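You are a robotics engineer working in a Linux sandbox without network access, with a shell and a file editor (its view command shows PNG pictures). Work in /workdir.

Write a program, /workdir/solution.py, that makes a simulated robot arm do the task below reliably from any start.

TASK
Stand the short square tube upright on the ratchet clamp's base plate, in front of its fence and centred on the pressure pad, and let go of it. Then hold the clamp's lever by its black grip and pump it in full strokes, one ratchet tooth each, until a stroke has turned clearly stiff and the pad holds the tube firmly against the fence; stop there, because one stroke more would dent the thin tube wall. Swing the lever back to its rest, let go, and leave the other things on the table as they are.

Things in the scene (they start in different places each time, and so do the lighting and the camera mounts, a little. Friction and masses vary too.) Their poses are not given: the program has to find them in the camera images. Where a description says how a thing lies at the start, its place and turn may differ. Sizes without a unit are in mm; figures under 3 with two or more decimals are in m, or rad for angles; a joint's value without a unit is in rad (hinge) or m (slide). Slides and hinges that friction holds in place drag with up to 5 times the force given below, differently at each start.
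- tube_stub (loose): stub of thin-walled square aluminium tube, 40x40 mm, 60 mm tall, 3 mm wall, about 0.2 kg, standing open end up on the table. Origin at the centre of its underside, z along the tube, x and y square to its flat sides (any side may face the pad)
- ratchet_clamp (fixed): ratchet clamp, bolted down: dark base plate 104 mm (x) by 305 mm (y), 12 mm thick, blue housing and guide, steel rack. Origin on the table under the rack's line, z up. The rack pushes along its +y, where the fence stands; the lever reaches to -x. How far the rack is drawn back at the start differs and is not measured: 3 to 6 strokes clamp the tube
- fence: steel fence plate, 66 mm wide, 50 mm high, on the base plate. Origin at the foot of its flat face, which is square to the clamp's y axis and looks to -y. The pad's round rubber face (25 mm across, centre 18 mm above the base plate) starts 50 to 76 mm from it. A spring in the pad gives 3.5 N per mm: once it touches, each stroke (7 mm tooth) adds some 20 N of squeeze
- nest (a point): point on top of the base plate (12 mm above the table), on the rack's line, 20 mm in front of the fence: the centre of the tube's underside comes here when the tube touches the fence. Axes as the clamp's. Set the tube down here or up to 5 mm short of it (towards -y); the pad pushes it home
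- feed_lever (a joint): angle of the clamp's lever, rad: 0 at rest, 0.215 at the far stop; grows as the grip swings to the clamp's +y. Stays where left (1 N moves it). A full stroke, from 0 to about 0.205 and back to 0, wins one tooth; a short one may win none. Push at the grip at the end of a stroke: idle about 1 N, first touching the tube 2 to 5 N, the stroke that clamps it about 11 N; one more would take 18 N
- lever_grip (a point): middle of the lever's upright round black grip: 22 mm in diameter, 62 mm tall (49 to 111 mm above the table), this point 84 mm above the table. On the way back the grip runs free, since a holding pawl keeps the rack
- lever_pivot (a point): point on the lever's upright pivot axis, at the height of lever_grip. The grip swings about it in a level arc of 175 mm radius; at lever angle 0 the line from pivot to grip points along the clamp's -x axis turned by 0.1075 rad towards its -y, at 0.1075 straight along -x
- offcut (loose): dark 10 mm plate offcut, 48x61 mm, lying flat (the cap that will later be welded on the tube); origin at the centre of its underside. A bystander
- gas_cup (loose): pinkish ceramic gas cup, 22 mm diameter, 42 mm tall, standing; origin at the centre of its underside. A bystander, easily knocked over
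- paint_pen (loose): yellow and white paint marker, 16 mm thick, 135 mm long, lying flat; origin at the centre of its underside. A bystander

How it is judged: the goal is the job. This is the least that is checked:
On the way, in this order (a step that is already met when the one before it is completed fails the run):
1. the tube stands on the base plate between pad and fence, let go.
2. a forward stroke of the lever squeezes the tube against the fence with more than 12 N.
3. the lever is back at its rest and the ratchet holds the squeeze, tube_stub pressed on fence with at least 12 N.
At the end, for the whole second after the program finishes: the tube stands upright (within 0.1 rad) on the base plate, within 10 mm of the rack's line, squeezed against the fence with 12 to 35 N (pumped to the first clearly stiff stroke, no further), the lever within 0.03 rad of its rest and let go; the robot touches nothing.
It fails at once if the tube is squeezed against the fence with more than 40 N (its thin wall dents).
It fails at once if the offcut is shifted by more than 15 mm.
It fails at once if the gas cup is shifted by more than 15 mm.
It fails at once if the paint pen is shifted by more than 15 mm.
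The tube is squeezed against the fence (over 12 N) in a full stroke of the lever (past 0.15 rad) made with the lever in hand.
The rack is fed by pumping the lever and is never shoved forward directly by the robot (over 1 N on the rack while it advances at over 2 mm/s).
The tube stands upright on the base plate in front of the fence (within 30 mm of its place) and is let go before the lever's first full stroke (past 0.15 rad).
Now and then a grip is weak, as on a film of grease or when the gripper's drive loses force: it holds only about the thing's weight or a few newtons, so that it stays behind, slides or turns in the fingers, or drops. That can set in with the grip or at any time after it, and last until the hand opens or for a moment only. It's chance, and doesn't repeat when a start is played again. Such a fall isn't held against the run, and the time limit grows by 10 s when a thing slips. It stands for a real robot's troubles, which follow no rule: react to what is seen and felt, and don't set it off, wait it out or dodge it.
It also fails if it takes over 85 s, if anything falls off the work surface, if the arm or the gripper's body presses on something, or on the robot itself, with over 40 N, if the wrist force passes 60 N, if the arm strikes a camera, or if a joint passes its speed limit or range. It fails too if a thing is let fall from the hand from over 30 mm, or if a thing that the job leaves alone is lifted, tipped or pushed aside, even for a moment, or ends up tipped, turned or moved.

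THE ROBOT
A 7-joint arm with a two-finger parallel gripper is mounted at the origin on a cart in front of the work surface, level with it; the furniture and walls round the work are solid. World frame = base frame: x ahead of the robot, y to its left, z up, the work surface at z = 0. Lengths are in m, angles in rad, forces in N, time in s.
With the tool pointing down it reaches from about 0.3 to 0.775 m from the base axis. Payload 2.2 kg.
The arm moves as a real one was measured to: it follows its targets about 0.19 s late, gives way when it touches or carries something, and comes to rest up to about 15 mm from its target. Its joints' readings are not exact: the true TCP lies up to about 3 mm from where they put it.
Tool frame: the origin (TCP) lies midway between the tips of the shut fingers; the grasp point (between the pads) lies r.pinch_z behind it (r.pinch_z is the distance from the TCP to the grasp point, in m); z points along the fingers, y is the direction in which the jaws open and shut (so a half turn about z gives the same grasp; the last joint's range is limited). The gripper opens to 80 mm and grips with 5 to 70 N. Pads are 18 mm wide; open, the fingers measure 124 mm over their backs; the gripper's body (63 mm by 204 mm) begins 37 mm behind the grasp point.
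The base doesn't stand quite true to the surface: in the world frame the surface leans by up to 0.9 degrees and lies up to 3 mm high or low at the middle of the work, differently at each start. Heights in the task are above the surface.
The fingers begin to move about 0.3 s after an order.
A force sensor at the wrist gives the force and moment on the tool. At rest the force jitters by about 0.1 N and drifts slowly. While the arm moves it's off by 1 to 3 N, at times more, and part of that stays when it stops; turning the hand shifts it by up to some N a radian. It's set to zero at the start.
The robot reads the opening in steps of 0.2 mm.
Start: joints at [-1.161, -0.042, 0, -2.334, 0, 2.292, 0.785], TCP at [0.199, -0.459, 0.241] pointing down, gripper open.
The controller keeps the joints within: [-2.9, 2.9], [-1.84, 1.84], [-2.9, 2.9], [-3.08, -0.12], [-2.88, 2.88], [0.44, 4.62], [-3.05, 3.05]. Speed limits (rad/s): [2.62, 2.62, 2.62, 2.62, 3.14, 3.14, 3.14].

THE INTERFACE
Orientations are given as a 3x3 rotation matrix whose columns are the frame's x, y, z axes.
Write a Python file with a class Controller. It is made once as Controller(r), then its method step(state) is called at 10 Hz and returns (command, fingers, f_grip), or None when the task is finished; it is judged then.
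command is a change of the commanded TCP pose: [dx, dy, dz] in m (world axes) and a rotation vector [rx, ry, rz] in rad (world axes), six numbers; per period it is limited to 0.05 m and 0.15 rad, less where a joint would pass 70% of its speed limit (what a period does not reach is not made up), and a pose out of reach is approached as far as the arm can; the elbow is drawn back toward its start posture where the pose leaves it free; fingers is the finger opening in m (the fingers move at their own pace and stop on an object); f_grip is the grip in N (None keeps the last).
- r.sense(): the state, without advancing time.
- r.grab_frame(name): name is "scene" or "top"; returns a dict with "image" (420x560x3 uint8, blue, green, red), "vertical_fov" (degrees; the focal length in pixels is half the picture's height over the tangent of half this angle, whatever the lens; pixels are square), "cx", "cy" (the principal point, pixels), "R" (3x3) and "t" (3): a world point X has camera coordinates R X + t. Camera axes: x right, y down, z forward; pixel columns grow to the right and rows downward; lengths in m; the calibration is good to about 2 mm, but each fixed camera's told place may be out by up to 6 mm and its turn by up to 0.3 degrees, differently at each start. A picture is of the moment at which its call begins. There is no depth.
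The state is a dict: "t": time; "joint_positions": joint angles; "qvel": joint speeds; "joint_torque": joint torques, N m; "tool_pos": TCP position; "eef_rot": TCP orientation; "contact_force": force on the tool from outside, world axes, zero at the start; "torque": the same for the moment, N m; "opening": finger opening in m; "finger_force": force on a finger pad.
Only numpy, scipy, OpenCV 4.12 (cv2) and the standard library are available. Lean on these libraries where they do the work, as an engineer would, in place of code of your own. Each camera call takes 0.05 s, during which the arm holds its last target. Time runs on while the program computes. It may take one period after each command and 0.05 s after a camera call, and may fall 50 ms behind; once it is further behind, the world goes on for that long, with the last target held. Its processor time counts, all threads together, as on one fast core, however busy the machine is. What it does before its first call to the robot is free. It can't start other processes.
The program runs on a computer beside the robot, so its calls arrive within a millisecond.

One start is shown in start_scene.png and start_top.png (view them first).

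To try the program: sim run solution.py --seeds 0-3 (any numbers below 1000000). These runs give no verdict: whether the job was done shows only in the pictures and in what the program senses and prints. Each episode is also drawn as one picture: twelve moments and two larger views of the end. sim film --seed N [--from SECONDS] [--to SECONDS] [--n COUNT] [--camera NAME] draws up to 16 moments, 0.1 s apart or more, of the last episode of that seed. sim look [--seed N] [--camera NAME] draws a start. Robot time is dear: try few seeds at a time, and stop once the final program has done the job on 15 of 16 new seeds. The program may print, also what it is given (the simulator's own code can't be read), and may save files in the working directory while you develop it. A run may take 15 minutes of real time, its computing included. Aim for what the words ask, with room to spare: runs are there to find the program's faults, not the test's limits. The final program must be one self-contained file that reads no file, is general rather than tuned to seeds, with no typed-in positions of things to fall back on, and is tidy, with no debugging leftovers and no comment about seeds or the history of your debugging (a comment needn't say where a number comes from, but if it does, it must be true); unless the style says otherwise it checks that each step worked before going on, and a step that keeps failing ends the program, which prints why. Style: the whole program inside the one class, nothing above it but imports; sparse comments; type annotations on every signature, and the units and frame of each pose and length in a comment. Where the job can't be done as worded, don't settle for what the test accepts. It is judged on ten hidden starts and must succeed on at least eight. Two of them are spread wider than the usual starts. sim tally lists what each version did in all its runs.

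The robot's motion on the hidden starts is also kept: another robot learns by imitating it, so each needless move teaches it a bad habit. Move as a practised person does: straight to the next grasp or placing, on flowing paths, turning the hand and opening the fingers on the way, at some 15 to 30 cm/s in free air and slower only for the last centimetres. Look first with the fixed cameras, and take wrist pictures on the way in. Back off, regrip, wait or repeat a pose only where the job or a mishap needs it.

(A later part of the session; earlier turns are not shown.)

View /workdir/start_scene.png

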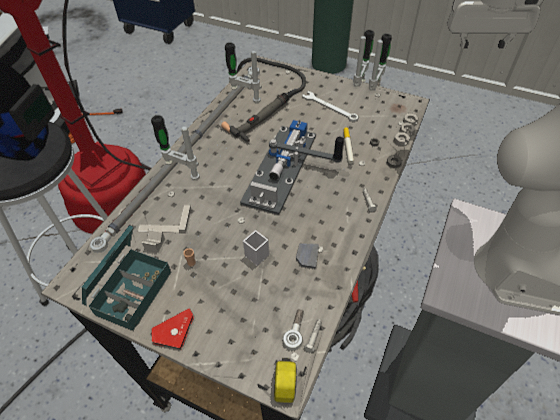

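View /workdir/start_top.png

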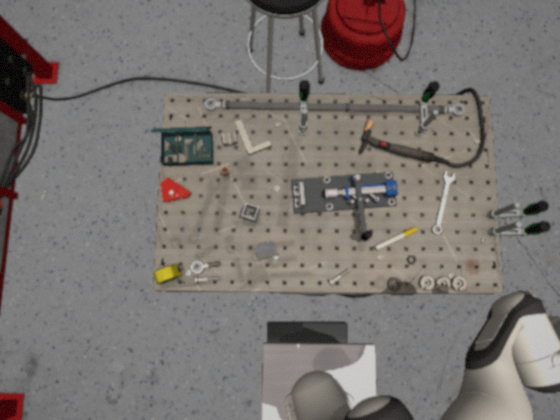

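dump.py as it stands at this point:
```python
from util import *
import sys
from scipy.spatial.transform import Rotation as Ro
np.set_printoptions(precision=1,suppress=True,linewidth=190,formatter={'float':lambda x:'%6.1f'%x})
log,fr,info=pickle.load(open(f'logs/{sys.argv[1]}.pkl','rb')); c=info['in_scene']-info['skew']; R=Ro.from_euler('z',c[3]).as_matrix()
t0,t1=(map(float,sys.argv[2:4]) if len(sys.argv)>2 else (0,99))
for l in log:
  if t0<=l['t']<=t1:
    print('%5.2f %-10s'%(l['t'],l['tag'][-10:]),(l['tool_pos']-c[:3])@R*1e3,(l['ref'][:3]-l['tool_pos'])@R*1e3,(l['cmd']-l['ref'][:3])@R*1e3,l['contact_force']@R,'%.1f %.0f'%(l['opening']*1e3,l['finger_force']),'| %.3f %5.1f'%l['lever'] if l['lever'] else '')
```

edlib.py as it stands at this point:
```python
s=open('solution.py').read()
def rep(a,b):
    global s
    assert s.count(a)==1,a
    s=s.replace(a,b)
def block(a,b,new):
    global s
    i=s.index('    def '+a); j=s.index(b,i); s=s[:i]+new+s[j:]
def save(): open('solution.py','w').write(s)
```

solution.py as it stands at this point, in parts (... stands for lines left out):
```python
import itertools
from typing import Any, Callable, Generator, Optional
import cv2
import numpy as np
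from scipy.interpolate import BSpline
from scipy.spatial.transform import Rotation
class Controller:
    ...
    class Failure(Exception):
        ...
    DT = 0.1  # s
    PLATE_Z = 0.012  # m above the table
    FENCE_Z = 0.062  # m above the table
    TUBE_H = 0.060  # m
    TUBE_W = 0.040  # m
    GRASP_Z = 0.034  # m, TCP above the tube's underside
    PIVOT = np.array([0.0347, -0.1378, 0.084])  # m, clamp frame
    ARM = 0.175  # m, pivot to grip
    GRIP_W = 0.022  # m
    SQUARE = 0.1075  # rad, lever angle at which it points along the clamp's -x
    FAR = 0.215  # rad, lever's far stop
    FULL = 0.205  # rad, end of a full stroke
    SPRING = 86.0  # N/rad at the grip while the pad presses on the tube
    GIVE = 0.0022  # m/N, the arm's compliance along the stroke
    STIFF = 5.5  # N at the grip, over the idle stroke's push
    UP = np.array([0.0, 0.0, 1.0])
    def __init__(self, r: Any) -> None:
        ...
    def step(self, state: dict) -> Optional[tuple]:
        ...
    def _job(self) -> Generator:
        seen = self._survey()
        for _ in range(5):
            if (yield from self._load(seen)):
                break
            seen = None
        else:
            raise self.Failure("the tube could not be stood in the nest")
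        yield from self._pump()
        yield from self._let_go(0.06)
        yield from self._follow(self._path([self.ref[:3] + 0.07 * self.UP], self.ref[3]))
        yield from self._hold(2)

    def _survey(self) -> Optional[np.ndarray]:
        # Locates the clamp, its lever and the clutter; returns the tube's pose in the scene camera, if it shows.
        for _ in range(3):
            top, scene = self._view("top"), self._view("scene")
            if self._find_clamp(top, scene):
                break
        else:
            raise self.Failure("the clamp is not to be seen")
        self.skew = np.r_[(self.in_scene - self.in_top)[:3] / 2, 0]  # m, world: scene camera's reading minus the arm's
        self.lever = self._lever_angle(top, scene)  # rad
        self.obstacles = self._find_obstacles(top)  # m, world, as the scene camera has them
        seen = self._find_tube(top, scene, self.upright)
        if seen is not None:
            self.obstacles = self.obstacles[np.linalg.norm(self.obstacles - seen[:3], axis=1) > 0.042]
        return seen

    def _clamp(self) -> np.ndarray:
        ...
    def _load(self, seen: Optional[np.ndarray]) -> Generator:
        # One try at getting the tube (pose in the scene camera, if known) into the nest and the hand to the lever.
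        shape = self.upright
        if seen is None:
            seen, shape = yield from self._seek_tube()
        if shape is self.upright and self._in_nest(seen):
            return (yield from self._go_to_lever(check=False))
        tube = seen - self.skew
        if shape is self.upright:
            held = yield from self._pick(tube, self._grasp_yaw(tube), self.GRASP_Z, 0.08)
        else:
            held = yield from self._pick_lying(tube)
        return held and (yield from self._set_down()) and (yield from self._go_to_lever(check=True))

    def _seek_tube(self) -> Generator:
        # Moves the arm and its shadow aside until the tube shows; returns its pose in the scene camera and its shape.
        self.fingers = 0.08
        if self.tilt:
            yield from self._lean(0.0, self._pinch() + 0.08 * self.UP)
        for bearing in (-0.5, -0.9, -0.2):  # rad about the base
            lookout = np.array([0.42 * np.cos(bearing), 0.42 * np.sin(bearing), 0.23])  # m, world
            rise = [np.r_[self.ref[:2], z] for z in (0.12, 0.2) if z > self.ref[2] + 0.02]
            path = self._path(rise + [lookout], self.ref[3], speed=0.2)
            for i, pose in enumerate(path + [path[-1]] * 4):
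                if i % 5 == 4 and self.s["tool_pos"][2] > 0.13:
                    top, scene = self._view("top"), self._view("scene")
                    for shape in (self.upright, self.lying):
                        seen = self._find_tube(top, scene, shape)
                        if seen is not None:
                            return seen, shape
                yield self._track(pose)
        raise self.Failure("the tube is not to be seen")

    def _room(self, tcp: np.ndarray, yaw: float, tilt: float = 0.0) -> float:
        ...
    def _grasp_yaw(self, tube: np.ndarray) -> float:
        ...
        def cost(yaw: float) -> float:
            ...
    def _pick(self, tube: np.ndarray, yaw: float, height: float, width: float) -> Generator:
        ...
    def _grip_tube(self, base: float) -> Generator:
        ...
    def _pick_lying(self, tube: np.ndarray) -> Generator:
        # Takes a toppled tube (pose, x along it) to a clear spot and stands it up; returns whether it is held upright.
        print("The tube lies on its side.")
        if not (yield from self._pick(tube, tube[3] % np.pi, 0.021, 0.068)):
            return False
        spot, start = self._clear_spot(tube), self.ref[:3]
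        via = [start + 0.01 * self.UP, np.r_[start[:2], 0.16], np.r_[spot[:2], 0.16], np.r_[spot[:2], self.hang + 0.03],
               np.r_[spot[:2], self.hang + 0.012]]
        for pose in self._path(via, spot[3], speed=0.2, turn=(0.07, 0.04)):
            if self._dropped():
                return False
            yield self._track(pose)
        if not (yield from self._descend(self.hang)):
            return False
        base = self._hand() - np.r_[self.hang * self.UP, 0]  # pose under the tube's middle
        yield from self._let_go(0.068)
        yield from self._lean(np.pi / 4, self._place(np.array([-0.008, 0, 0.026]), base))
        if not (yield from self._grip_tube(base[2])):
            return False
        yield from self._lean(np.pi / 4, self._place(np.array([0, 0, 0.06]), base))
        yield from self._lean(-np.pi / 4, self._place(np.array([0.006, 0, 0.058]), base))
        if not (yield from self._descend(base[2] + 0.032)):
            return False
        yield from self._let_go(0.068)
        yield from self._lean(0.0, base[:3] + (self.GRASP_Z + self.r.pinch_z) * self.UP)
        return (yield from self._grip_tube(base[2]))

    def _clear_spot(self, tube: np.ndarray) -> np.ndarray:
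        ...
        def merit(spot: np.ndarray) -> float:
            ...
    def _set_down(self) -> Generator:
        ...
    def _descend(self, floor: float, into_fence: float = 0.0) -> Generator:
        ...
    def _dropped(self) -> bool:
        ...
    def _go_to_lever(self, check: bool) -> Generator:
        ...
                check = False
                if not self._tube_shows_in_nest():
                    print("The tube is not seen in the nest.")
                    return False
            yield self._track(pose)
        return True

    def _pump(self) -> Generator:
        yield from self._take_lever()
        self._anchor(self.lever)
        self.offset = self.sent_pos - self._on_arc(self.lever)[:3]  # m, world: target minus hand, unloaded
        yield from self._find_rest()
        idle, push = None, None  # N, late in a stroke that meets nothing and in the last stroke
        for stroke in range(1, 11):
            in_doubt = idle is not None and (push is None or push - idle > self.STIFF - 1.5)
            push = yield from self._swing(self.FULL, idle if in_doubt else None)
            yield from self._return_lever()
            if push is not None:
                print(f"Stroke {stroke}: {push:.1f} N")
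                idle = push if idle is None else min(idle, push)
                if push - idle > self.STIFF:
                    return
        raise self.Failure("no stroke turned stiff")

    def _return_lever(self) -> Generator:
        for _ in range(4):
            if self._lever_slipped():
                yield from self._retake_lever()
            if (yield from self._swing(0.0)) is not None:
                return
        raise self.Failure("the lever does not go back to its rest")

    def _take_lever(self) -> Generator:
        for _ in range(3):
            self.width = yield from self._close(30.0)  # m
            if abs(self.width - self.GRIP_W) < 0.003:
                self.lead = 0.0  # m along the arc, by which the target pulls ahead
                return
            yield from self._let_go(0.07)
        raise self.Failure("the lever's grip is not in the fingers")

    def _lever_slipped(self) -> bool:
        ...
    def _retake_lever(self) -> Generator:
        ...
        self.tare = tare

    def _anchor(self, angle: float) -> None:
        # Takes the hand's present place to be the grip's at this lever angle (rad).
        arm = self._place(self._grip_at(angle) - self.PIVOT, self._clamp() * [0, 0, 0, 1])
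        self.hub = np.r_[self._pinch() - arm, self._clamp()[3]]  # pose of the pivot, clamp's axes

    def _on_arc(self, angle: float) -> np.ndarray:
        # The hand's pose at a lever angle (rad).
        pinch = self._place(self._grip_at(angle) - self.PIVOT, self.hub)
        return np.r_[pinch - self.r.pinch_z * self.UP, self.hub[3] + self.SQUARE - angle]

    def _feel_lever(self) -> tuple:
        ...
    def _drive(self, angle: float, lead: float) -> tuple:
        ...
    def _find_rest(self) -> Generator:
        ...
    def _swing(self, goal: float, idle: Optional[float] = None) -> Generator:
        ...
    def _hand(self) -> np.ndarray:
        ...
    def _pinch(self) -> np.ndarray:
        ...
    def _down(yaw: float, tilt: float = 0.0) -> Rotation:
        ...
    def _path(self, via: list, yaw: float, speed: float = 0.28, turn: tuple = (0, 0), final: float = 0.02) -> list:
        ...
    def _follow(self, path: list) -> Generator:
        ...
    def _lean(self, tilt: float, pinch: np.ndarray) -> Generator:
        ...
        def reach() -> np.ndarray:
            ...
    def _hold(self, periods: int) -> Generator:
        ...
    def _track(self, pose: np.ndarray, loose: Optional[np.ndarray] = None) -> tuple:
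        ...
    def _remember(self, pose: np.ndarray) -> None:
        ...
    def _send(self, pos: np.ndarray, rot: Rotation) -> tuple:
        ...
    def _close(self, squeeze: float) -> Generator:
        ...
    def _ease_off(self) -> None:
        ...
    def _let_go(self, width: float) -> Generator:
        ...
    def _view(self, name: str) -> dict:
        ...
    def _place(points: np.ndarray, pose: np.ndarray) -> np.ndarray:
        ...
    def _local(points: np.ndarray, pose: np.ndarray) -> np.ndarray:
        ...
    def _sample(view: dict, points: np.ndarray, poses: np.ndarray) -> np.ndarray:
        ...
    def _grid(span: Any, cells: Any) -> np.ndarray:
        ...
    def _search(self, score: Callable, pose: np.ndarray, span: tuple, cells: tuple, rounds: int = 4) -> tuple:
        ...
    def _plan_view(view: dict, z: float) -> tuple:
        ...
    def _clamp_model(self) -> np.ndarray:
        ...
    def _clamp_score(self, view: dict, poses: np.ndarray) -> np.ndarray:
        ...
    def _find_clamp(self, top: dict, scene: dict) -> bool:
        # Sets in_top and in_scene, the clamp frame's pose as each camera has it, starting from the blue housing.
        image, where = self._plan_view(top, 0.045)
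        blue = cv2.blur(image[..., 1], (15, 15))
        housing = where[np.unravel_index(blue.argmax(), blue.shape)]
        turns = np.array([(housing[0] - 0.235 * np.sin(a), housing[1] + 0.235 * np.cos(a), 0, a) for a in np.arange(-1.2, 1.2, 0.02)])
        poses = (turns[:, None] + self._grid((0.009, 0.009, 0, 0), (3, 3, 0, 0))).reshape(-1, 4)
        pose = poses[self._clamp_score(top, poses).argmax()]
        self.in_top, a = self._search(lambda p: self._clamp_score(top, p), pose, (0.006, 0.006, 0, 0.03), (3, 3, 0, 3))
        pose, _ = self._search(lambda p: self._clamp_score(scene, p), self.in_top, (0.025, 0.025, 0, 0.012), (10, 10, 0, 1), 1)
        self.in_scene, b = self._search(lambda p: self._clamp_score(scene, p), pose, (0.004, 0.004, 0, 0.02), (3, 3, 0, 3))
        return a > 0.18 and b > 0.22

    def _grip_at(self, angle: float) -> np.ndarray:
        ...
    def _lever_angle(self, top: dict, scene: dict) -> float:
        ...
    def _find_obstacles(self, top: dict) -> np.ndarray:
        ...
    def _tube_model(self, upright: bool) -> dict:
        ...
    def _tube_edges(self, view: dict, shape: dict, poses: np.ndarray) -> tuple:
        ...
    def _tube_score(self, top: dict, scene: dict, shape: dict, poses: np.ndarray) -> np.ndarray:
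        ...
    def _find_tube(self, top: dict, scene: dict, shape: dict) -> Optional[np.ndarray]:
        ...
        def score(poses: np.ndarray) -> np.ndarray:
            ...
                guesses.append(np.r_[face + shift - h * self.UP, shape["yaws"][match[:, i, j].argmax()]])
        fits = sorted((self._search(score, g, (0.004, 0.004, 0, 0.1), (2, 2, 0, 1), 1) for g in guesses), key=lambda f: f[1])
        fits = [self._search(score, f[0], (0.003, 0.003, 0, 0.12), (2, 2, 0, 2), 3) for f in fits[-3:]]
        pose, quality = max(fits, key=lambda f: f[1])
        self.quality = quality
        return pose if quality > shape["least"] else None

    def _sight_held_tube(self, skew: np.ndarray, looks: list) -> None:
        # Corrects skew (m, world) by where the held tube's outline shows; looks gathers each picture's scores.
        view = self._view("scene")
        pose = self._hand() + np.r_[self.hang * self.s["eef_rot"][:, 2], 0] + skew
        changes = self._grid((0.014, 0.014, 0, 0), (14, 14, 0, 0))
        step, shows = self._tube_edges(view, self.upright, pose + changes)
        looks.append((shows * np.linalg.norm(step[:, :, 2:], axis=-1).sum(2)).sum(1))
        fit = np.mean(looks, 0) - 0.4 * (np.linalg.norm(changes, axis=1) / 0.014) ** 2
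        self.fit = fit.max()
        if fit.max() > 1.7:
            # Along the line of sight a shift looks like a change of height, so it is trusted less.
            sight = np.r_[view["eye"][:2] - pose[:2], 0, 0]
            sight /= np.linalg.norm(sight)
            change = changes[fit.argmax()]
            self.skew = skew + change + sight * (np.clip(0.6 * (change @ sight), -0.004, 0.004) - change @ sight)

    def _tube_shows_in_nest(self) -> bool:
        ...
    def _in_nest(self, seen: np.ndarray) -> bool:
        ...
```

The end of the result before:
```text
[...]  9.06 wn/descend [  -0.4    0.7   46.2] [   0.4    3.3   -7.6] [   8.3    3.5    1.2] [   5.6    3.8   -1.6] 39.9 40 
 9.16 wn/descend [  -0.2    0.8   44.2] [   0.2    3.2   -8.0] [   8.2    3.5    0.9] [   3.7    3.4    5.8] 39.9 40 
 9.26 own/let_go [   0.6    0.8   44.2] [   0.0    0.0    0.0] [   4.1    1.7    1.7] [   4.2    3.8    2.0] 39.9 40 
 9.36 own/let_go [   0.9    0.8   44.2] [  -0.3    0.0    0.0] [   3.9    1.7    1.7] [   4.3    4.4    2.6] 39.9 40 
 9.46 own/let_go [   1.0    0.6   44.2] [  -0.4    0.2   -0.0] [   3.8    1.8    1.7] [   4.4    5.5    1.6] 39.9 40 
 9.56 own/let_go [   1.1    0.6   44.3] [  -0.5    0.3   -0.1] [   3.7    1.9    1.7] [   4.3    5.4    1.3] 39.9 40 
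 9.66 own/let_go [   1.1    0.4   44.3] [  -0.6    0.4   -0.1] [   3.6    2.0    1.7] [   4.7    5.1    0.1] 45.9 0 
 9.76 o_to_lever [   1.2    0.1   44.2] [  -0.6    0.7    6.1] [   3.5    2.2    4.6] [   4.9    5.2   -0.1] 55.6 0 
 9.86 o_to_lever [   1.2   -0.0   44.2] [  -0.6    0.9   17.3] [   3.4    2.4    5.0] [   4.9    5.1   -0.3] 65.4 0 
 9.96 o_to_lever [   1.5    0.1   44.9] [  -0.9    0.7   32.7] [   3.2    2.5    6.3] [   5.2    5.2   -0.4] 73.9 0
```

```bash
cd /workdir; sim film --seed 7 --from 11 --to 29 --n 16; python3 dump.py d9fa_14 16 26 | awk 'NR%2'; python3 t5.py 016e_2 0b7f_4 b068_6 9b63_5 6181_3 229b_7 a84b_8 2>&1 | tail -1
```

```text
picture: /workdir/pics/part_0_7.png
16.01 lying/lean [-183.3  155.1   23.5] [   1.1   -3.3   -2.5] [   1.0    0.4   -0.1] [  -3.7   -1.6    0.5] 68.1 0 
16.21 lying/lean [-183.6  151.2   22.0] [   1.6    0.4   -1.6] [   1.6    1.4   -0.1] [  -1.9   -2.6   -0.5] 68.1 0 
16.41 lying/lean [-184.2  142.4   19.1] [   2.5    8.9    0.8] [   2.5    6.6    1.1] [  -1.6   -3.1   -0.3] 68.1 0 
16.61 lying/lean [-183.1  143.3   19.6] [   1.7    7.7    0.1] [   2.6    8.9    1.1] [  -1.7   -2.7   -0.7] 68.1 0 
16.81 lying/lean [-181.8  147.4   19.7] [   0.6    3.4   -0.0] [   2.4    8.8    1.1] [  -0.8   -2.6    0.0] 68.1 0 
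17.01 tube/close [-180.5  149.0   17.7] [  -0.7    1.8    2.0] [   1.8    8.9    2.2] [  -1.5   -3.3   -0.2] 68.1 0 
17.21 tube/close [-179.5  150.5   16.5] [  -1.7    0.3    3.1] [   1.0    8.6    3.5] [  -1.3   -2.9   -0.5] 68.1 0 
17.41 tube/close [-180.0  152.7   18.1] [  -1.2   -1.9    1.5] [   0.8    7.4    3.5] [  -2.2   -2.9   -0.4] 61.8 0 
17.61 tube/close [-180.3  153.4   18.5] [  -0.9   -2.6    1.1] [   0.6    6.4    3.7] [  -2.6   -3.2   -0.5] 42.3 0 
17.81 lying/lean [-180.7  154.3   18.6] [  -1.8   -2.0    9.6] [  -0.4    6.2    7.0] [  -1.8   -3.2   -0.6] 39.9 40 
18.01 lying/lean [-181.4  155.8   20.6] [  -3.9   -0.6   24.6] [  -1.0    5.1    9.2] [  -1.5   -3.1   -2.1] 39.9 40 
18.21 lying/lean [-180.7  159.9   33.9] [  -6.0   -3.3   19.7] [  -1.9    2.0   10.0] [  -1.0   -2.9   -2.2] 39.9 40 
18.41 lying/lean [-181.3  161.0   51.1] [  -5.3   -4.4    2.4] [  -3.4    0.3    6.5] [  -1.4   -2.2   -1.1] 39.9 40 
18.61 lying/lean [-184.8  157.7   55.1] [  -1.7   -1.2   -2.0] [  -3.2    0.9    5.4] [  -1.3   -3.1   -2.2] 39.9 40 
18.81 lying/lean [-187.8  155.8   51.9] [   1.5    0.5    0.5] [  -1.8    1.7    6.4] [  -1.4   -2.9   -1.9] 39.9 40 
19.01 lying/lean [-186.0  158.0   49.9] [  -0.1   -2.0    1.8] [  -2.3    0.5    7.7] [  -1.5   -3.1   -2.4] 39.9 40 
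19.21 lying/lean [-186.0  159.0   49.2] [   0.3   -3.6    1.8] [  -2.3   -0.8    8.6] [  -1.2   -2.8   -2.7] 39.9 40 
19.41 lying/lean [-186.7  157.8   49.3] [   1.6   -2.9    1.1] [  -1.6   -1.3    9.0] [  -2.2   -3.6   -1.8] 39.9 40 
19.61 lying/lean [-186.2  154.7   48.7] [   1.6   -0.5    1.3] [  -1.4   -0.6    9.7] [  -2.1   -2.2   -1.7] 39.9 40 
19.81 lying/lean [-185.6  152.7   48.4] [   1.6    0.9    1.6] [  -1.1    0.4   10.3] [  -2.2   -2.5   -1.7] 39.9 40 
20.01 lying/lean [-185.9  153.8   49.5] [   2.5   -0.8    0.7] [  -0.4    0.1   10.3] [  -2.7   -2.6   -1.8] 39.9 40 
20.21 lying/lean [-189.8  153.2   52.6] [   6.8   -0.7   -2.2] [   2.5   -0.1    8.7] [  -2.4    0.1   -0.8] 39.9 40 
20.41 lying/lean [-192.3  148.4   56.0] [   9.5    3.8   -5.1] [   6.1    2.5    6.2] [  -3.4   -1.2   -1.8] 39.9 40 
20.61 lying/lean [-188.3  148.2   55.8] [   5.8    3.7   -4.5] [   6.8    3.8    4.7] [  -2.5   -1.9   -1.6] 39.9 40 
20.81 lying/lean [-185.3  150.1   52.2] [   2.8    1.8   -0.7] [   6.7    3.9    5.4] [  -2.6   -1.1   -1.5] 39.9 40 
21.01 lying/lean [-184.1  151.6   50.2] [   1.7    0.3    1.4] [   6.9    3.6    6.4] [  -3.2   -1.0   -1.7] 39.9 40 
21.21 ng/descend [-182.8  152.4   50.7] [   0.4   -0.6   -9.0] [   6.6    3.1    3.5] [  -3.1   -1.7   -1.3] 39.9 40 
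21.41 ng/descend [-182.2  151.3   46.6] [  -0.2    0.6  -10.0] [   6.4    3.5    3.4] [  -3.2   -1.5   -1.5] 39.9 40 
21.61 ng/descend [-181.9  149.0   39.5] [  -0.6    2.8   -7.9] [   6.1    5.0    3.0] [  -2.6   -1.5   -2.5] 39.9 40 
21.81 ng/descend [-180.9  148.9   35.4] [  -1.5    2.9   -8.7] [   5.4    6.0    2.3] [  -3.0   -1.8   -1.9] 39.9 40 
22.01 ng/descend [-180.8  150.0   31.4] [  -1.6    1.8   -9.7] [   4.9    6.2    1.1] [  -3.0   -1.0   -1.6] 39.9 40 
22.21 ng/descend [-181.4  150.4   25.8] [  -1.0    1.4   -9.2] [   4.7    6.5    0.4] [  -3.4   -1.1   -1.6] 39.9 40 
22.41 ing/let_go [-180.8  151.7   24.6] [   0.0    0.0    0.0] [   2.4    3.1    1.4] [  -3.0   -2.4    4.1] 39.9 40 
22.61 ing/let_go [-180.6  151.9   24.7] [  -0.3   -0.2   -0.0] [   2.3    2.9    1.4] [  -3.5   -1.5    2.4] 39.9 40 
22.81 ing/let_go [-180.6  152.1   24.6] [  -0.3   -0.4   -0.0] [   2.2    2.8    1.4] [  -2.7   -1.5   -0.3] 45.9 0 
23.01 lying/lean [-180.6  152.6   24.5] [  -0.2   -0.9    0.4] [   2.1    2.4    1.7] [  -3.0   -1.9   -0.2] 65.0 0 
23.21 lying/lean [-180.1  154.9   23.6] [  -0.9   -3.2    2.2] [   1.7    0.8    2.6] [  -3.0   -0.7   -0.1] 67.9 0 
23.41 lying/lean [-176.9  155.4   20.8] [  -4.3   -3.8    6.5] [  -0.4   -0.5    5.2] [  -3.4   -1.2   -0.5] 68.1 0 
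23.61 lying/lean [-176.0  153.5   21.3] [  -5.5   -1.8    7.8] [  -2.3   -0.6    7.3] [  -2.3   -1.3    0.1] 68.1 0 
23.81 lying/lean [-176.9  151.8   25.8] [  -5.1    0.0    5.2] [  -3.6   -0.1    7.3] [  -2.5   -1.0   -0.7] 68.1 0 
24.01 lying/lean [-179.1  150.8   30.1] [  -3.2    1.2    2.6] [  -3.9    0.5    6.5] [  -2.9   -2.0   -0.2] 68.1 0 
24.21 lying/lean [-181.1  150.3   32.3] [  -1.4    1.7    1.4] [  -3.6    1.2    5.9] [  -2.1   -2.2    0.5] 68.1 0 
24.41 tube/close [-181.0  149.9   33.6] [  -1.5    2.1    0.3] [  -4.0    1.9    5.5] [  -2.1   -2.4   -0.7] 68.1 0 
24.61 tube/close [-180.9  150.2   34.0] [  -1.6    1.9   -0.1] [  -4.6    2.5    5.5] [  -2.4   -2.8   -0.2] 68.1 0 
24.81 tube/close [-182.9  152.1   33.8] [   0.4   -0.1    0.0] [  -3.9    1.9    5.5] [  -2.4   -2.1    0.1] 61.8 0 
25.01 tube/close [-183.0  152.2   33.8] [   0.5   -0.2    0.1] [  -3.7    1.8    5.6] [  -2.1   -2.3    0.2] 42.3 0 
25.21 d/set_down [-183.0  152.4   33.8] [   0.5   -0.3   17.4] [  -3.5    1.7    8.9] [  -2.0   -2.4   -1.1] 39.9 40 
25.41 d/set_down [-182.3  154.3   39.4] [  -0.2   -2.2   46.7] [  -3.7    0.5   12.0] [  -1.6   -2.8   -2.1] 39.9 40 
25.61 d/set_down [-179.3  156.5   65.1] [   2.3   -9.0   50.7] [  -2.4   -3.8   15.3] [  -2.0   -3.1   -2.0] 39.9 40 
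25.81 d/set_down [-174.8  152.9  106.4] [  23.4  -26.3   27.9] [  -3.6   -5.0   12.6] [  -3.3   -0.9   -1.4] 39.9 40 
TypeError: Controller._tube_model() missing 1 required positional argument: 'upright'
```

View /workdir/pics/part_0_7.png

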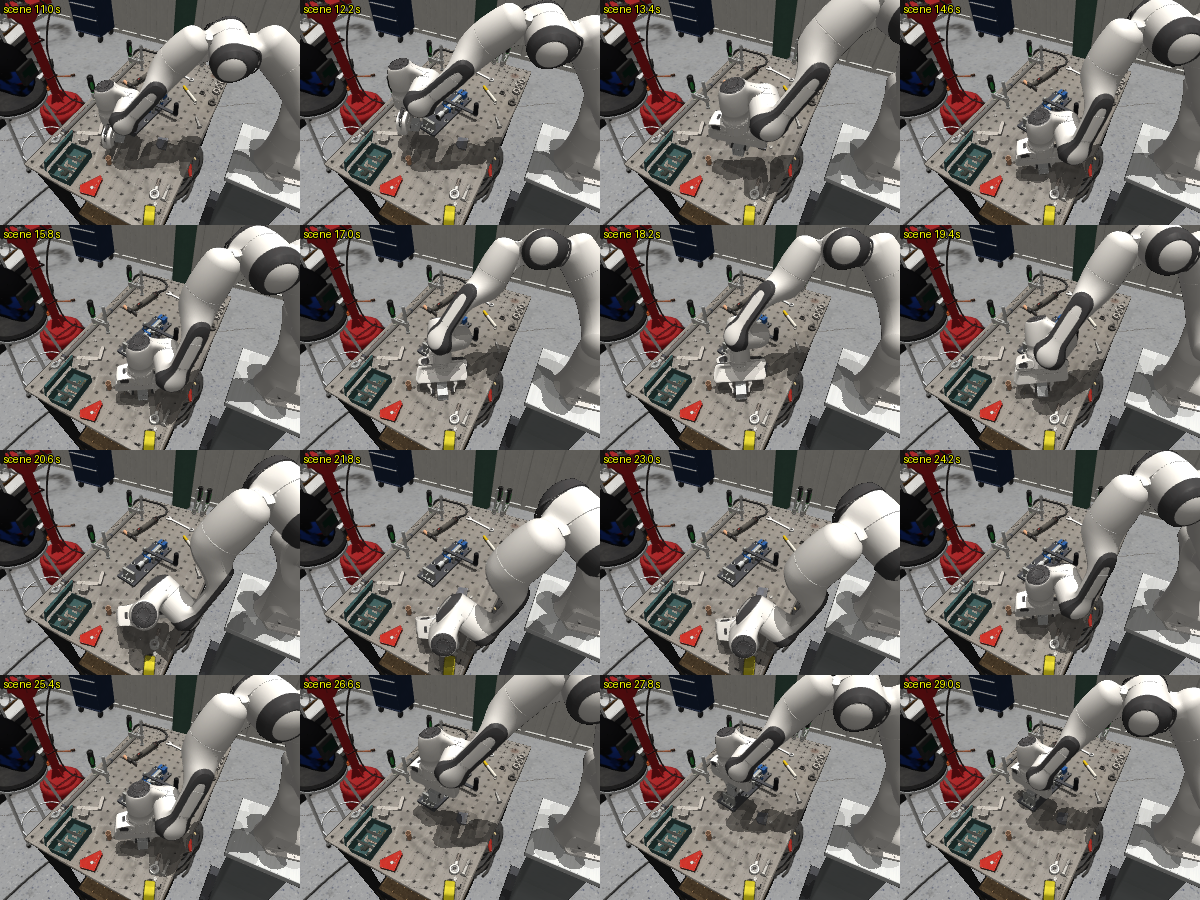

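```bash
cd /workdir; cat > ed5.py <<'E'
from edlib import *
rep("        seen = self._survey()\n","        seen = yield from self._survey()\n")
rep("""    def _survey(self) -> Optional[np.ndarray]:""","""    def _survey(self) -> Generator:""")
rep("""        for _ in range(3):
            top, scene = self._view("top"), self._view("scene")
            if self._find_clamp(top, scene):
                break
        else:
            raise self.Failure("the clamp is not to be seen")
""","""        top, scene = self._view("top"), self._view("scene")
        if not self._find_clamp(top, scene):
            _, top, scene = yield from self._look_round(self._find_clamp, (-0.8, -1.4), "the clamp")
""")
rep("seen, shape = yield from self._seek_tube()","""(seen, shape), _, _ = yield from self._look_round(self._find_any_tube, (-0.5, -0.9, -0.2), "the tube")""")
block('_seek_tube','    def _room','''    def _look_round(self, find: Callable, bearings: tuple, thing: str) -> Generator:
        # Moves the arm and its shadow to bearings (rad about the base) until find succeeds; returns that and the views.
        self.fingers = 0.08
        if self.tilt:
            yield from self._lean(0.0, self._pinch() + 0.08 * self.UP)
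        for bearing in bearings:
            lookout = np.array([0.42 * np.cos(bearing), 0.42 * np.sin(bearing), 0.23])  # m, world
            rise = [np.r_[self.ref[:2], z] for z in (0.12, 0.2) if z > self.ref[2] + 0.02]
            path = self._path(rise + [lookout], self.ref[3], speed=0.2, turn=(0.1, 0))
            for i, pose in enumerate(path + [path[-1]] * 4):
                if i % 5 == 4 and self.s["tool_pos"][2] > 0.13:
                    top, scene = self._view("top"), self._view("scene")
                    found = find(top, scene)
                    if found:
                        return found, top, scene
                yield self._track(pose)
        raise self.Failure(f"{thing} is not to be seen")

''')
rep(", speed=0.2, turn=(0.1, 0))",", speed=0.2)")
rep('''    def _sight_held_tube''','''    def _find_any_tube(self, top: dict, scene: dict) -> Optional[tuple]:
        for shape in (self.upright, self.lying):
            seen = self._find_tube(top, scene, shape)
            if seen is not None:
                return seen, shape
        return None

    def _sight_held_tube''')
rep("a > 0.18 and b > 0.22","a > 0.15 and b > 0.22")
rep("self._descend(base[2] + 0.032)","self._descend(base[2] + 0.029)")
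block('_pump','    def _return_lever','''    def _pump(self) -> Generator:
        yield from self._take_lever()
        arm = self._place(self._grip_at(self.lever) - self.PIVOT, self._clamp() * [0, 0, 0, 1])
        self.hub = np.r_[self._pinch() - arm, self._clamp()[3]]  # pose of the pivot, with the clamp's axes
        self.offset = self.sent_pos - self._on_arc(self.lever)[:3]  # m, world: target minus hand, unloaded
        yield from self._find_rest()
        easy, in_doubt = [], False  # N: pushes of the strokes so far
        for stroke in range(1, 11):
            idle = float(np.median(easy)) if easy else None
            push = yield from self._swing(self.FULL, idle if in_doubt else None)
            yield from self._return_lever()
            if push is None:
                in_doubt = True
                continue
            print(f"Stroke {stroke}: {push:.1f} N")
            extra = push - idle if easy else 0.0
            if extra > self.STIFF:
                return
            in_doubt = extra > self.STIFF - 1.5
            easy.append(push)
        raise self.Failure("no stroke turned stiff")

''')
block('_anchor','    def _on_arc','')
save()
E
python3 ed5.py
cat > inj2.txt <<'E'
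Logged=Controller
class Controller(Logged):
    weak=0
    def step(s,st):
        out=super().step(st)
        if out is None: return None
        l=s.log[-1]
        if s.weak==0 and l['tag']=='pump/swing' and l['lever'][1]>WHEN and .07<l['lever'][0]<.205: s.weak=1
        if s.weak==1 and out[1]>.03: s.weak=2
        return (out[0],out[1],5.0) if s.weak==1 else out
E
for w in "9 7.5" "10 12"; do set -- $w; (cat solution.py wrap.txt; echo "WHEN=$2"; cat inj2.txt) > dev_inj.py; sim run dev_inj.py --seeds $1; done
```

```text
seed 9: ran (30.02 s, 0.17 s of it while the program computed)
  peaks (forces smoothed over 0.04 s; joint_speed as a share of its limit): {'wrist_N': 14.11, 'joint_speed': 0.48}
  printed:
    Stroke 1: 4.4 N
    Stroke 2: 4.7 N
    Stroke 3: 6.9 N
    The hold on the lever gave way.
    Stroke 5: 12.6 N
    LOG aa0f_16 dskew [-0.9 -0.2] placed [  2.3   0.3   0.  170.3] q 1.84 fit 2.28
seed 9 drawn, picture: /workdir/pics/film_41_9.png
1 run
seed 10: ran (26.52 s, 0.17 s of it while the program computed)
  peaks (forces smoothed over 0.04 s; joint_speed as a share of its limit): {'wrist_N': 14.8, 'joint_speed': 0.34}
  printed:
    Stroke 1: 3.8 N
    Stroke 2: 6.3 N
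    The hold on the lever gave way.
    Stroke 4: 13.0 N
    LOG d9f6_17 dskew [-0.9 -0.2] placed [  0.2  -1.2   0.  162.8] q 1.65 fit 1.95
seed 10 drawn, picture: /workdir/pics/film_42_10.png
1 run
```

```bash
cd /workdir; python3 dump.py aa0f_16 20.5 28 | cut -c1-17,40-160; python3 dump.py d9f6_17 17.5 24.5 | cut -c1-17,90-160
```

```text
20.52 pump/swing  [   0.0    5.6    0.1] [   0.5   20.6    4.1] [   0.5   -6.0   -1.2] 21.5 30 | 0.174   5.4
20.62 pump/swing  [  -0.1    2.9    0.1] [   1.8   22.5    3.0] [   4.4   -6.6   -5.8] 21.5 30 | 0.190   6.4
20.72 pump/swing  [  -0.2    1.4    0.1] [   3.2   25.1    1.9] [   4.5   -7.2   -5.9] 21.5 30 | 0.199   7.5
20.82 ever/swing  [  -0.6   -4.2    0.0] [   2.3   10.2    1.4] [   1.8   -7.4   -2.8] 22.0 5 | 0.208   8.4
20.92 ever/swing  [  -1.0  -10.4    0.0] [   2.4    0.8    0.7] [   2.3   -8.2   -3.6] 22.2 5 | 0.215   9.3
21.02 ever/swing  [  -1.2  -14.9    0.0] [   3.2    0.7    0.2] [   2.0   -1.3   -3.1] 22.0 5 | 0.214   2.2
21.12 ever/swing  [  -1.2  -17.9    0.0] [   3.1    0.7    0.2] [  -2.0    2.2   -0.2] 22.0 5 | 0.207  -1.3
21.22 ever/swing  [  -0.9  -18.4    0.1] [   2.4   -0.5    1.1] [  -5.1    3.9    4.2] 22.0 5 | 0.182  -2.3
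21.32 ever/swing  [  -0.5  -19.4    0.1] [   2.0   -4.1    2.1] [  -5.1    5.2    4.6] 22.0 5 | 0.160  -3.7
21.42 ever/swing  [  -0.0  -19.6    0.1] [   2.2   -7.5    2.9] [  -2.9    5.6    3.4] 22.0 5 | 0.138  -4.5
21.52 ever/swing  [   0.4  -17.2   -0.1] [   2.8   -9.5    2.5] [  -0.3    5.5   -2.1] 22.0 5 | 0.107  -4.3
21.62 ever/swing  [   0.5  -12.1   -0.2] [   3.8  -12.7    1.6] [   1.4    6.5   -5.1] 22.0 5 | 0.068  -5.1
21.72 ever/swing  [   0.2   -5.2   -0.3] [   4.2  -11.6    0.8] [   1.8    5.6   -3.9] 22.0 5 | 0.028  -3.9
21.82 pump/swing  [  -0.5    4.8   -0.2] [   2.9    3.3    0.8] [   1.3   10.4   -0.7] 23.5 5 | 0.001  -8.7
21.92 pump/swing  [  -1.1    8.6   -0.2] [   1.1   17.5    1.1] [  -4.8    1.3    1.5] 22.0 5 | 0.001  -0.8
22.02 pump/swing  [  -1.3   13.0   -0.1] [   0.6   17.6    1.7] [  -3.9   -1.4    2.5] 22.0 5 | -0.000   2.6
22.12 pump/swing  [  -1.3   15.4   -0.0] [  -0.3   19.9    3.1] [  -5.9   -3.1    6.5] 22.0 5 | 0.013   3.9
22.22 pump/swing  [  -0.6   13.4   -0.0] [  -0.9   21.5    4.0] [  -5.4   -4.3    4.3] 22.0 5 | 0.052   4.8
22.32 pump/swing  [  -0.0   11.3   -0.1] [  -1.1   23.0    4.4] [  -3.8   -5.3    1.9] 22.0 5 | 0.091   6.1
22.42 pump/swing  [   0.3   10.0   -0.1] [  -0.8   26.7    4.8] [  -2.4   -7.6    1.5] 22.0 5 | 0.121   8.8
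22.52 pump/swing  [   0.4    9.2   -0.1] [  -0.1   28.8    4.8] [  -0.0   -8.5   -0.5] 24.4 5 | 0.135   9.6
22.62 ver/let_go  [   0.0    0.0    0.0] [   1.7    1.1    0.8] [   4.5   -9.0   -5.6] 32.9 5 | 0.135  10.3
22.72 ver/let_go  [   0.1   -3.2    0.1] [   1.7   -0.5    0.8] [   2.3  -11.5   -6.2] 21.5 30 | 0.186  12.4
22.82 ver/let_go  [   0.2   -1.5    0.2] [   1.8   -0.1    0.9] [  -0.1   -1.5   -1.4] 21.5 30 | 0.177   5.9
22.92 ver/let_go  [   0.2    0.4    0.2] [   1.8    0.6    0.9] [  -0.7    0.7   -1.3] 21.5 30 | 0.166   4.6
23.02 ver/let_go  [   0.2    1.1    0.1] [   1.8    1.0    0.9] [  -0.8    1.2   -0.8] 27.8 0 | 0.145   0.1
23.12 ver/let_go  [   0.2    1.1    0.1] [   1.9    1.2    0.9] [  -1.1    1.9   -0.3] 37.2 0 | 0.208  -0.5
23.22 ver/follow  [  -0.3   -2.6   -0.0] [   1.4   -1.2    0.8] [  -1.0    1.5   -0.5] 47.3 0 | 0.237  -0.1
23.32 ver/follow  [  -0.6   -4.9   -0.1] [   1.6   -0.6    0.8] [  -1.0    2.0   -0.4] 57.1 0 | 0.265  -0.6
23.42 ever/close  [  -0.6   -4.9   -0.1] [   1.8    0.7    0.9] [  -1.0    1.9   -0.6] 66.8 0 | 0.292  -0.6
23.52 ever/close  [  -0.5   -4.2   -0.1] [   1.7   -0.0    0.9] [  -0.4    1.7    0.0] 69.7 0 | 0.297  -0.3
23.62 ever/close  [  -0.5   -3.1   -0.1] [   1.6   -0.6    0.8] [  -0.4    1.7   -0.6] 69.9 0 | 0.291  -0.3
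23.72 ever/close  [  -0.5   -2.7   -0.1] [   1.5   -1.1    0.8] [  -0.6    1.6   -0.3] 69.9 0 | 0.288  -0.2
23.82 ever/close  [  -0.5   -2.4   -0.1] [   1.4   -1.3    0.8] [  -1.1    1.8   -0.4] 63.8 0 | 0.270  -0.5
23.92 ever/close  [  -0.4   -2.0   -0.1] [   1.4   -1.5    0.8] [  -1.0    1.8   -0.3] 54.2 0 | 0.240  -0.5
24.02 ever/close  [  -0.4   -1.7   -0.1] [   1.3   -1.6    0.8] [  -0.8    1.7   -0.2] 44.4 0 | 0.210  -0.3
24.12 ever/close  [  -0.4   -1.4   -0.1] [   1.3   -1.7    0.7] [  -0.9    1.4   -0.5] 34.3 0 | 0.180  -0.1
24.22 ever/close  [  -0.4   -1.2   -0.1] [   1.2   -1.9    0.7] [  -0.6    1.7   -0.4] 24.4 0 | 0.150  -0.4
24.32 ever/swing  [  -0.4   -2.5   -0.1] [  -2.4    0.8    5.2] [  -2.6    2.1    1.7] 21.5 30 | 0.142  -0.5
24.42 ever/swing  [  -0.5   -5.9   -0.1] [  -2.7    0.8    5.5] [  -2.5    2.2    1.4] 21.5 30 | 0.142  -0.7
24.52 ever/swing  [  -0.4   -9.2   -0.1] [  -2.8    0.8    5.8] [  -1.7    2.2    0.9] 21.5 30 | 0.143  -1.2
24.62 ever/swing  [  -0.3  -12.3   -0.1] [  -2.9    0.3    5.9] [  -1.8    2.7    0.2] 21.5 30 | 0.141  -2.8
24.72 ever/swing  [  -0.1  -14.2   -0.1] [  -2.2   -4.9    5.9] [   0.3    4.3   -0.5] 21.5 30 | 0.133  -5.0
24.82 ever/swing  [   0.2  -14.9   -0.2] [  -1.2   -6.5    5.2] [   2.5    4.5   -3.8] 21.5 30 | 0.118  -5.1
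24.92 ever/swing  [   0.4  -13.4   -0.2] [   0.0   -7.0    3.7] [   4.0    4.9   -7.6] 21.5 30 | 0.093  -4.7
25.02 ever/swing  [   0.5  -10.4   -0.2] [   1.2   -7.7    2.6] [   3.5    5.6   -6.0] 21.5 30 | 0.064  -4.3
25.12 ever/swing  [   0.4   -7.5   -0.3] [   2.2   -9.8    1.8] [   2.1    6.3   -4.3] 21.5 30 | 0.041  -4.9
25.22 ever/swing  [   0.1   -4.5   -0.3] [   2.8  -10.6    1.1] [   1.9    6.1   -3.7] 21.5 30 | 0.024  -4.7
25.32 ever/swing  [  -0.1   -1.8   -0.3] [   3.1  -10.5    0.8] [   0.5    5.9   -1.9] 21.5 30 | 0.008  -4.1
25.42 pump/swing  [  -0.7    3.7   -0.3] [   1.1    4.4    0.9] [  -1.6    5.0   -0.2] 21.5 30 | -0.001  -3.5
25.52 pump/swing  [  -1.1    8.5   -0.3] [   0.1   17.9    0.9] [  -1.0    5.4   -0.3] 21.5 30 | -0.000  -4.2
25.62 pump/swing  [  -1.3   13.0   -0.2] [  -0.0   19.3    1.0] [  -1.9   -1.5    0.3] 21.5 30 | 0.000   3.3
25.72 pump/swing  [  -1.1   14.5   -0.2] [  -0.5   22.5    2.0] [  -4.2   -3.7    4.6] 21.5 30 | 0.019   5.1
25.82 pump/swing  [  -0.6   13.2   -0.1] [  -0.9   30.8    2.9] [  -5.4   -9.4    4.2] 21.5 30 | 0.053  10.0
25.92 ever/swing  [  -0.3   -1.7   -0.1] [  -2.6   15.7    3.5] [  -4.5  -10.2    2.9] 21.5 30 | 0.071  12.6
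26.02 ever/swing  [  -0.1   -7.8   -0.1] [  -2.7    1.1    4.1] [  -3.6  -11.2    2.7] 21.5 30 | 0.096  13.1
26.12 ever/swing  [   0.1  -10.0   -0.1] [  -2.6    1.1    4.2] [   0.1   -4.9   -0.0] 21.5 30 | 0.100   5.6
26.22 ever/swing  [   0.2   -7.1   -0.2] [  -1.2    1.2    2.8] [   6.4   -1.6   -7.4] 21.5 30 | 0.075   4.1
26.32 ever/swing  [   0.1   -4.4   -0.2] [  -0.0    1.5    1.8] [   4.9    1.7   -5.4] 21.5 30 | 0.050   1.5
26.42 ever/swing  [   0.2   -5.5   -0.2] [   0.9    1.4    0.9] [   3.6    1.6   -4.7] 21.5 30 | 0.046  -0.3
26.52 ever/swing  [   0.3   -6.4   -0.2] [   1.6    1.0    0.4] [   2.7    1.5   -3.1] 21.5 30 | 0.044  -1.0
26.62 ever/swing  [   0.3   -6.5   -0.2] [   2.3   -0.5   -0.2] [   1.7    2.8   -3.0] 21.5 30 | 0.039  -2.4
26.72 ever/swing  [   0.3   -6.2   -0.2] [   2.9   -3.4   -0.6] [   0.7    3.2   -2.2] 21.5 30 | 0.033  -3.2
26.82 ever/swing  [   0.2   -5.1   -0.2] [   3.5   -6.4   -0.7] [   0.6    3.7   -1.3] 21.5 30 | 0.027  -3.8
26.92 ever/swing  [   0.1   -3.8   -0.2] [   4.0   -9.2   -0.7] [   0.1    4.5   -0.4] 21.5 30 | 0.020  -4.4
27.02 ever/swing  [  -0.1   -2.0   -0.2] [   4.1  -10.4   -0.7] [  -0.7    5.1   -0.2] 21.5 30 | 0.010  -4.3
27.12 let_go      [   0.0    0.0    0.0] [   0.7   -0.7    0.4] [  -0.4    5.2    0.2] 21.5 30 | -0.000  -3.8
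27.22 let_go      [  -0.0    0.0   -0.0] [   0.7   -0.7    0.4] [  -2.4    6.9    1.3] 21.5 30 | -0.000  -6.2
27.32 let_go      [  -0.0   -0.1    0.0] [   0.7   -0.8    0.4] [  -2.2    3.8    1.3] 21.5 30 | -0.000  -3.1
27.42 let_go      [  -0.0   -0.1    0.0] [   0.7   -0.8    0.4] [  -1.8    3.8    1.2] 21.5 30 | -0.000  -3.3
27.52 let_go      [   0.0    0.1    0.0] [   0.7   -0.7    0.4] [  -1.2    2.0   -0.0] 27.8 0 | 0.016  -0.8
27.62 follow      [   0.1    0.5    6.1] [   0.7   -0.5    3.3] [  -1.1    2.0    0.1] 37.2 0 | 0.041  -0.8
27.72 follow      [   0.1    0.8   17.0] [   0.7   -0.3    3.7] [  -0.8    2.1   -0.1] 47.0 0 | 0.068  -0.9
27.82 follow      [   0.4    0.9   31.2] [   0.9   -0.1    5.3] [  -1.1    2.1   -0.8] 56.9 0 | 0.096  -1.0
27.92 follow      [  -0.1    0.9   40.5] [   0.7    0.1    7.7] [  -1.6    1.7   -1.5] 59.6 0 | 0.102  -0.6
17.52 ever/swing -4.7    2.7    5.2] 21.5 30 | 0.168  -3.9
17.62 ever/swing -4.6    2.0    3.8] 21.5 30 | 0.142  -3.4
17.72 ever/swing -4.4    2.3    3.2] 21.5 30 | 0.113  -3.5
17.82 ever/swing -2.6    2.9    3.6] 21.5 30 | 0.080  -3.6
17.92 ever/swing  2.0    2.1   -1.3] 21.5 30 | 0.051  -2.3
18.02 ever/swing  5.4    3.4   -5.2] 21.5 30 | 0.026  -3.2
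18.12 ever/swing  4.4    3.1   -5.5] 21.5 30 | 0.011  -3.3
18.22 pump/swing  4.4    3.1   -4.4] 21.5 30 | 0.002  -3.1
18.32 pump/swing  2.2    0.7   -3.0] 21.5 30 | 0.000  -1.2
18.42 pump/swing  1.6   -3.4   -1.8] 21.5 30 | 0.002   3.4
18.52 pump/swing -5.5   -5.8    6.4] 21.5 30 | 0.021   4.9
18.62 pump/swing -4.3   -6.9    4.1] 21.5 30 | 0.058   4.7
18.72 pump/swing -3.1   -8.4    4.0] 21.5 30 | 0.092   6.1
18.82 pump/swing  1.3   -9.4    0.4] 21.5 30 | 0.116   7.9
18.92 pump/swing  3.8  -10.9   -4.5] 21.5 30 | 0.135  10.2
19.02 pump/swing  3.1  -12.0   -3.5] 21.5 30 | 0.155  11.7
19.12 pump/swing  1.7  -13.8   -2.4] 21.5 30 | 0.176  13.4
19.22 ver/let_go  0.7  -11.9   -1.5] 32.7 5 | 0.176  10.5
19.32 ver/let_go -2.6  -11.2    2.3] 21.5 30 | 0.217  10.1
19.42 ver/let_go -5.1   -6.0    6.0] 21.5 30 | 0.204   8.0
19.52 ver/let_go -4.2   -4.8    4.9] 21.5 30 | 0.187   7.4
19.62 ver/let_go  1.4   -3.5   -0.1] 27.8 1 | 0.160   2.2
19.72 ver/let_go  0.7   -0.9   -0.1] 37.2 0 | 0.229  -0.4
19.82 ver/follow -0.3   -1.1    0.8] 47.0 0 | 0.270  -0.0
19.92 ver/follow -0.0   -1.3   -0.0] 57.1 0 | 0.104   0.2
20.02 ver/follow -0.1   -1.6   -0.2] 66.8 0 | 0.076   0.4
20.12 ever/close  0.1   -0.5   -0.5] 69.7 0 | 0.336  -0.7
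20.22 ever/close -0.2   -1.1    0.1] 69.9 0 | 0.320  -0.0
20.32 ever/close  0.5   -1.0   -0.2] 69.9 0 | 0.305  -0.3
20.42 ever/close  0.2   -1.2    0.0] 69.9 0 | 0.023   0.0
20.52 ever/close  0.5   -1.1    0.4] 63.8 0 | 0.281  -0.0
20.62 ever/close  0.2   -1.2    0.3] 54.2 0 | 0.254  -0.0
20.72 ever/close  0.2   -1.1    0.2] 44.4 0 | 0.226  -0.1
20.82 ever/close  0.0   -1.1    0.3] 34.3 0 | 0.197  -0.0
20.92 ever/close -0.7   -9.3    0.3] 24.4 5 | 0.151   7.6
21.02 ever/swing -3.3   -1.2    4.8] 21.5 30 | 0.149   0.9
21.12 ever/swing -3.3   -1.1    4.9] 21.5 30 | 0.149   0.3
21.22 ever/swing -3.5   -0.3    4.8] 21.5 30 | 0.147  -1.4
21.32 ever/swing -3.1    1.1    4.3] 21.5 30 | 0.139  -3.2
21.42 ever/swing -3.2    1.7    3.2] 21.5 30 | 0.125  -4.1
21.52 ever/swing -1.5    1.7    1.7] 21.5 30 | 0.105  -4.0
21.62 ever/swing -2.6    2.5    2.0] 21.5 30 | 0.079  -4.1
21.72 ever/swing  2.4    2.7   -2.1] 21.5 30 | 0.054  -3.7
21.82 ever/swing  6.6    2.3   -7.7] 21.5 30 | 0.034  -3.1
21.92 ever/swing  5.7    1.6   -5.4] 21.5 30 | 0.017  -2.2
22.02 pump/swing  4.4    2.0   -4.9] 21.5 30 | 0.006  -2.8
22.12 pump/swing  3.5   -0.3   -3.0] 21.5 30 | 0.002  -0.9
22.22 pump/swing  1.7   -4.9   -1.6] 21.5 30 | 0.004   4.0
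22.32 pump/swing -4.6   -5.8    6.5] 21.5 30 | 0.024   3.9
22.42 pump/swing -4.2  -11.1    5.5] 21.5 30 | 0.051   9.3
22.52 ever/swing -3.5  -12.9    4.5] 21.5 30 | 0.064  13.0
22.62 ever/swing -4.1  -12.7    3.7] 21.5 30 | 0.086  12.1
22.72 ever/swing -2.0   -6.4    2.6] 21.5 30 | 0.089   4.4
22.82 ever/swing  1.1   -2.6   -0.8] 21.5 30 | 0.059   2.7
22.92 ever/swing  6.2    0.9   -5.9] 21.5 30 | 0.038  -0.6
23.02 ever/swing  6.1    0.4   -5.8] 21.5 30 | 0.037  -1.9
23.12 ever/swing  5.0   -0.0   -4.5] 21.5 30 | 0.035  -1.9
23.22 ever/swing  4.0    0.5   -3.6] 21.5 30 | 0.030  -2.7
23.32 ever/swing  3.1    0.8   -2.3] 21.5 30 | 0.025  -3.3
23.42 ever/swing  2.4    1.3   -1.7] 21.5 30 | 0.018  -3.6
23.52 ever/swing  1.8    1.8   -1.0] 21.5 30 | 0.008  -3.6
23.62 let_go      0.7    0.4    0.1] 21.5 30 | 0.000  -2.0
23.72 let_go      0.5    2.4   -0.4] 21.5 30 | 0.001  -4.6
23.82 let_go      0.7   -0.4    0.1] 21.5 30 | 0.001  -1.7
23.92 let_go      0.6   -0.3   -0.3] 21.5 30 | 0.001  -1.9
24.02 let_go      0.7   -1.1    0.3] 27.8 0 | 0.018  -0.1
24.12 follow      0.4   -0.8    0.5] 37.2 0 | 0.045  -0.4
24.22 follow      0.6   -1.2   -0.1] 47.0 0 | -0.073   0.0
24.32 follow      0.7   -1.3   -0.1] 56.9 0 | -0.101   0.2
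24.42 follow      0.2   -1.0   -0.6] 59.6 0 | 0.108  -0.3
```

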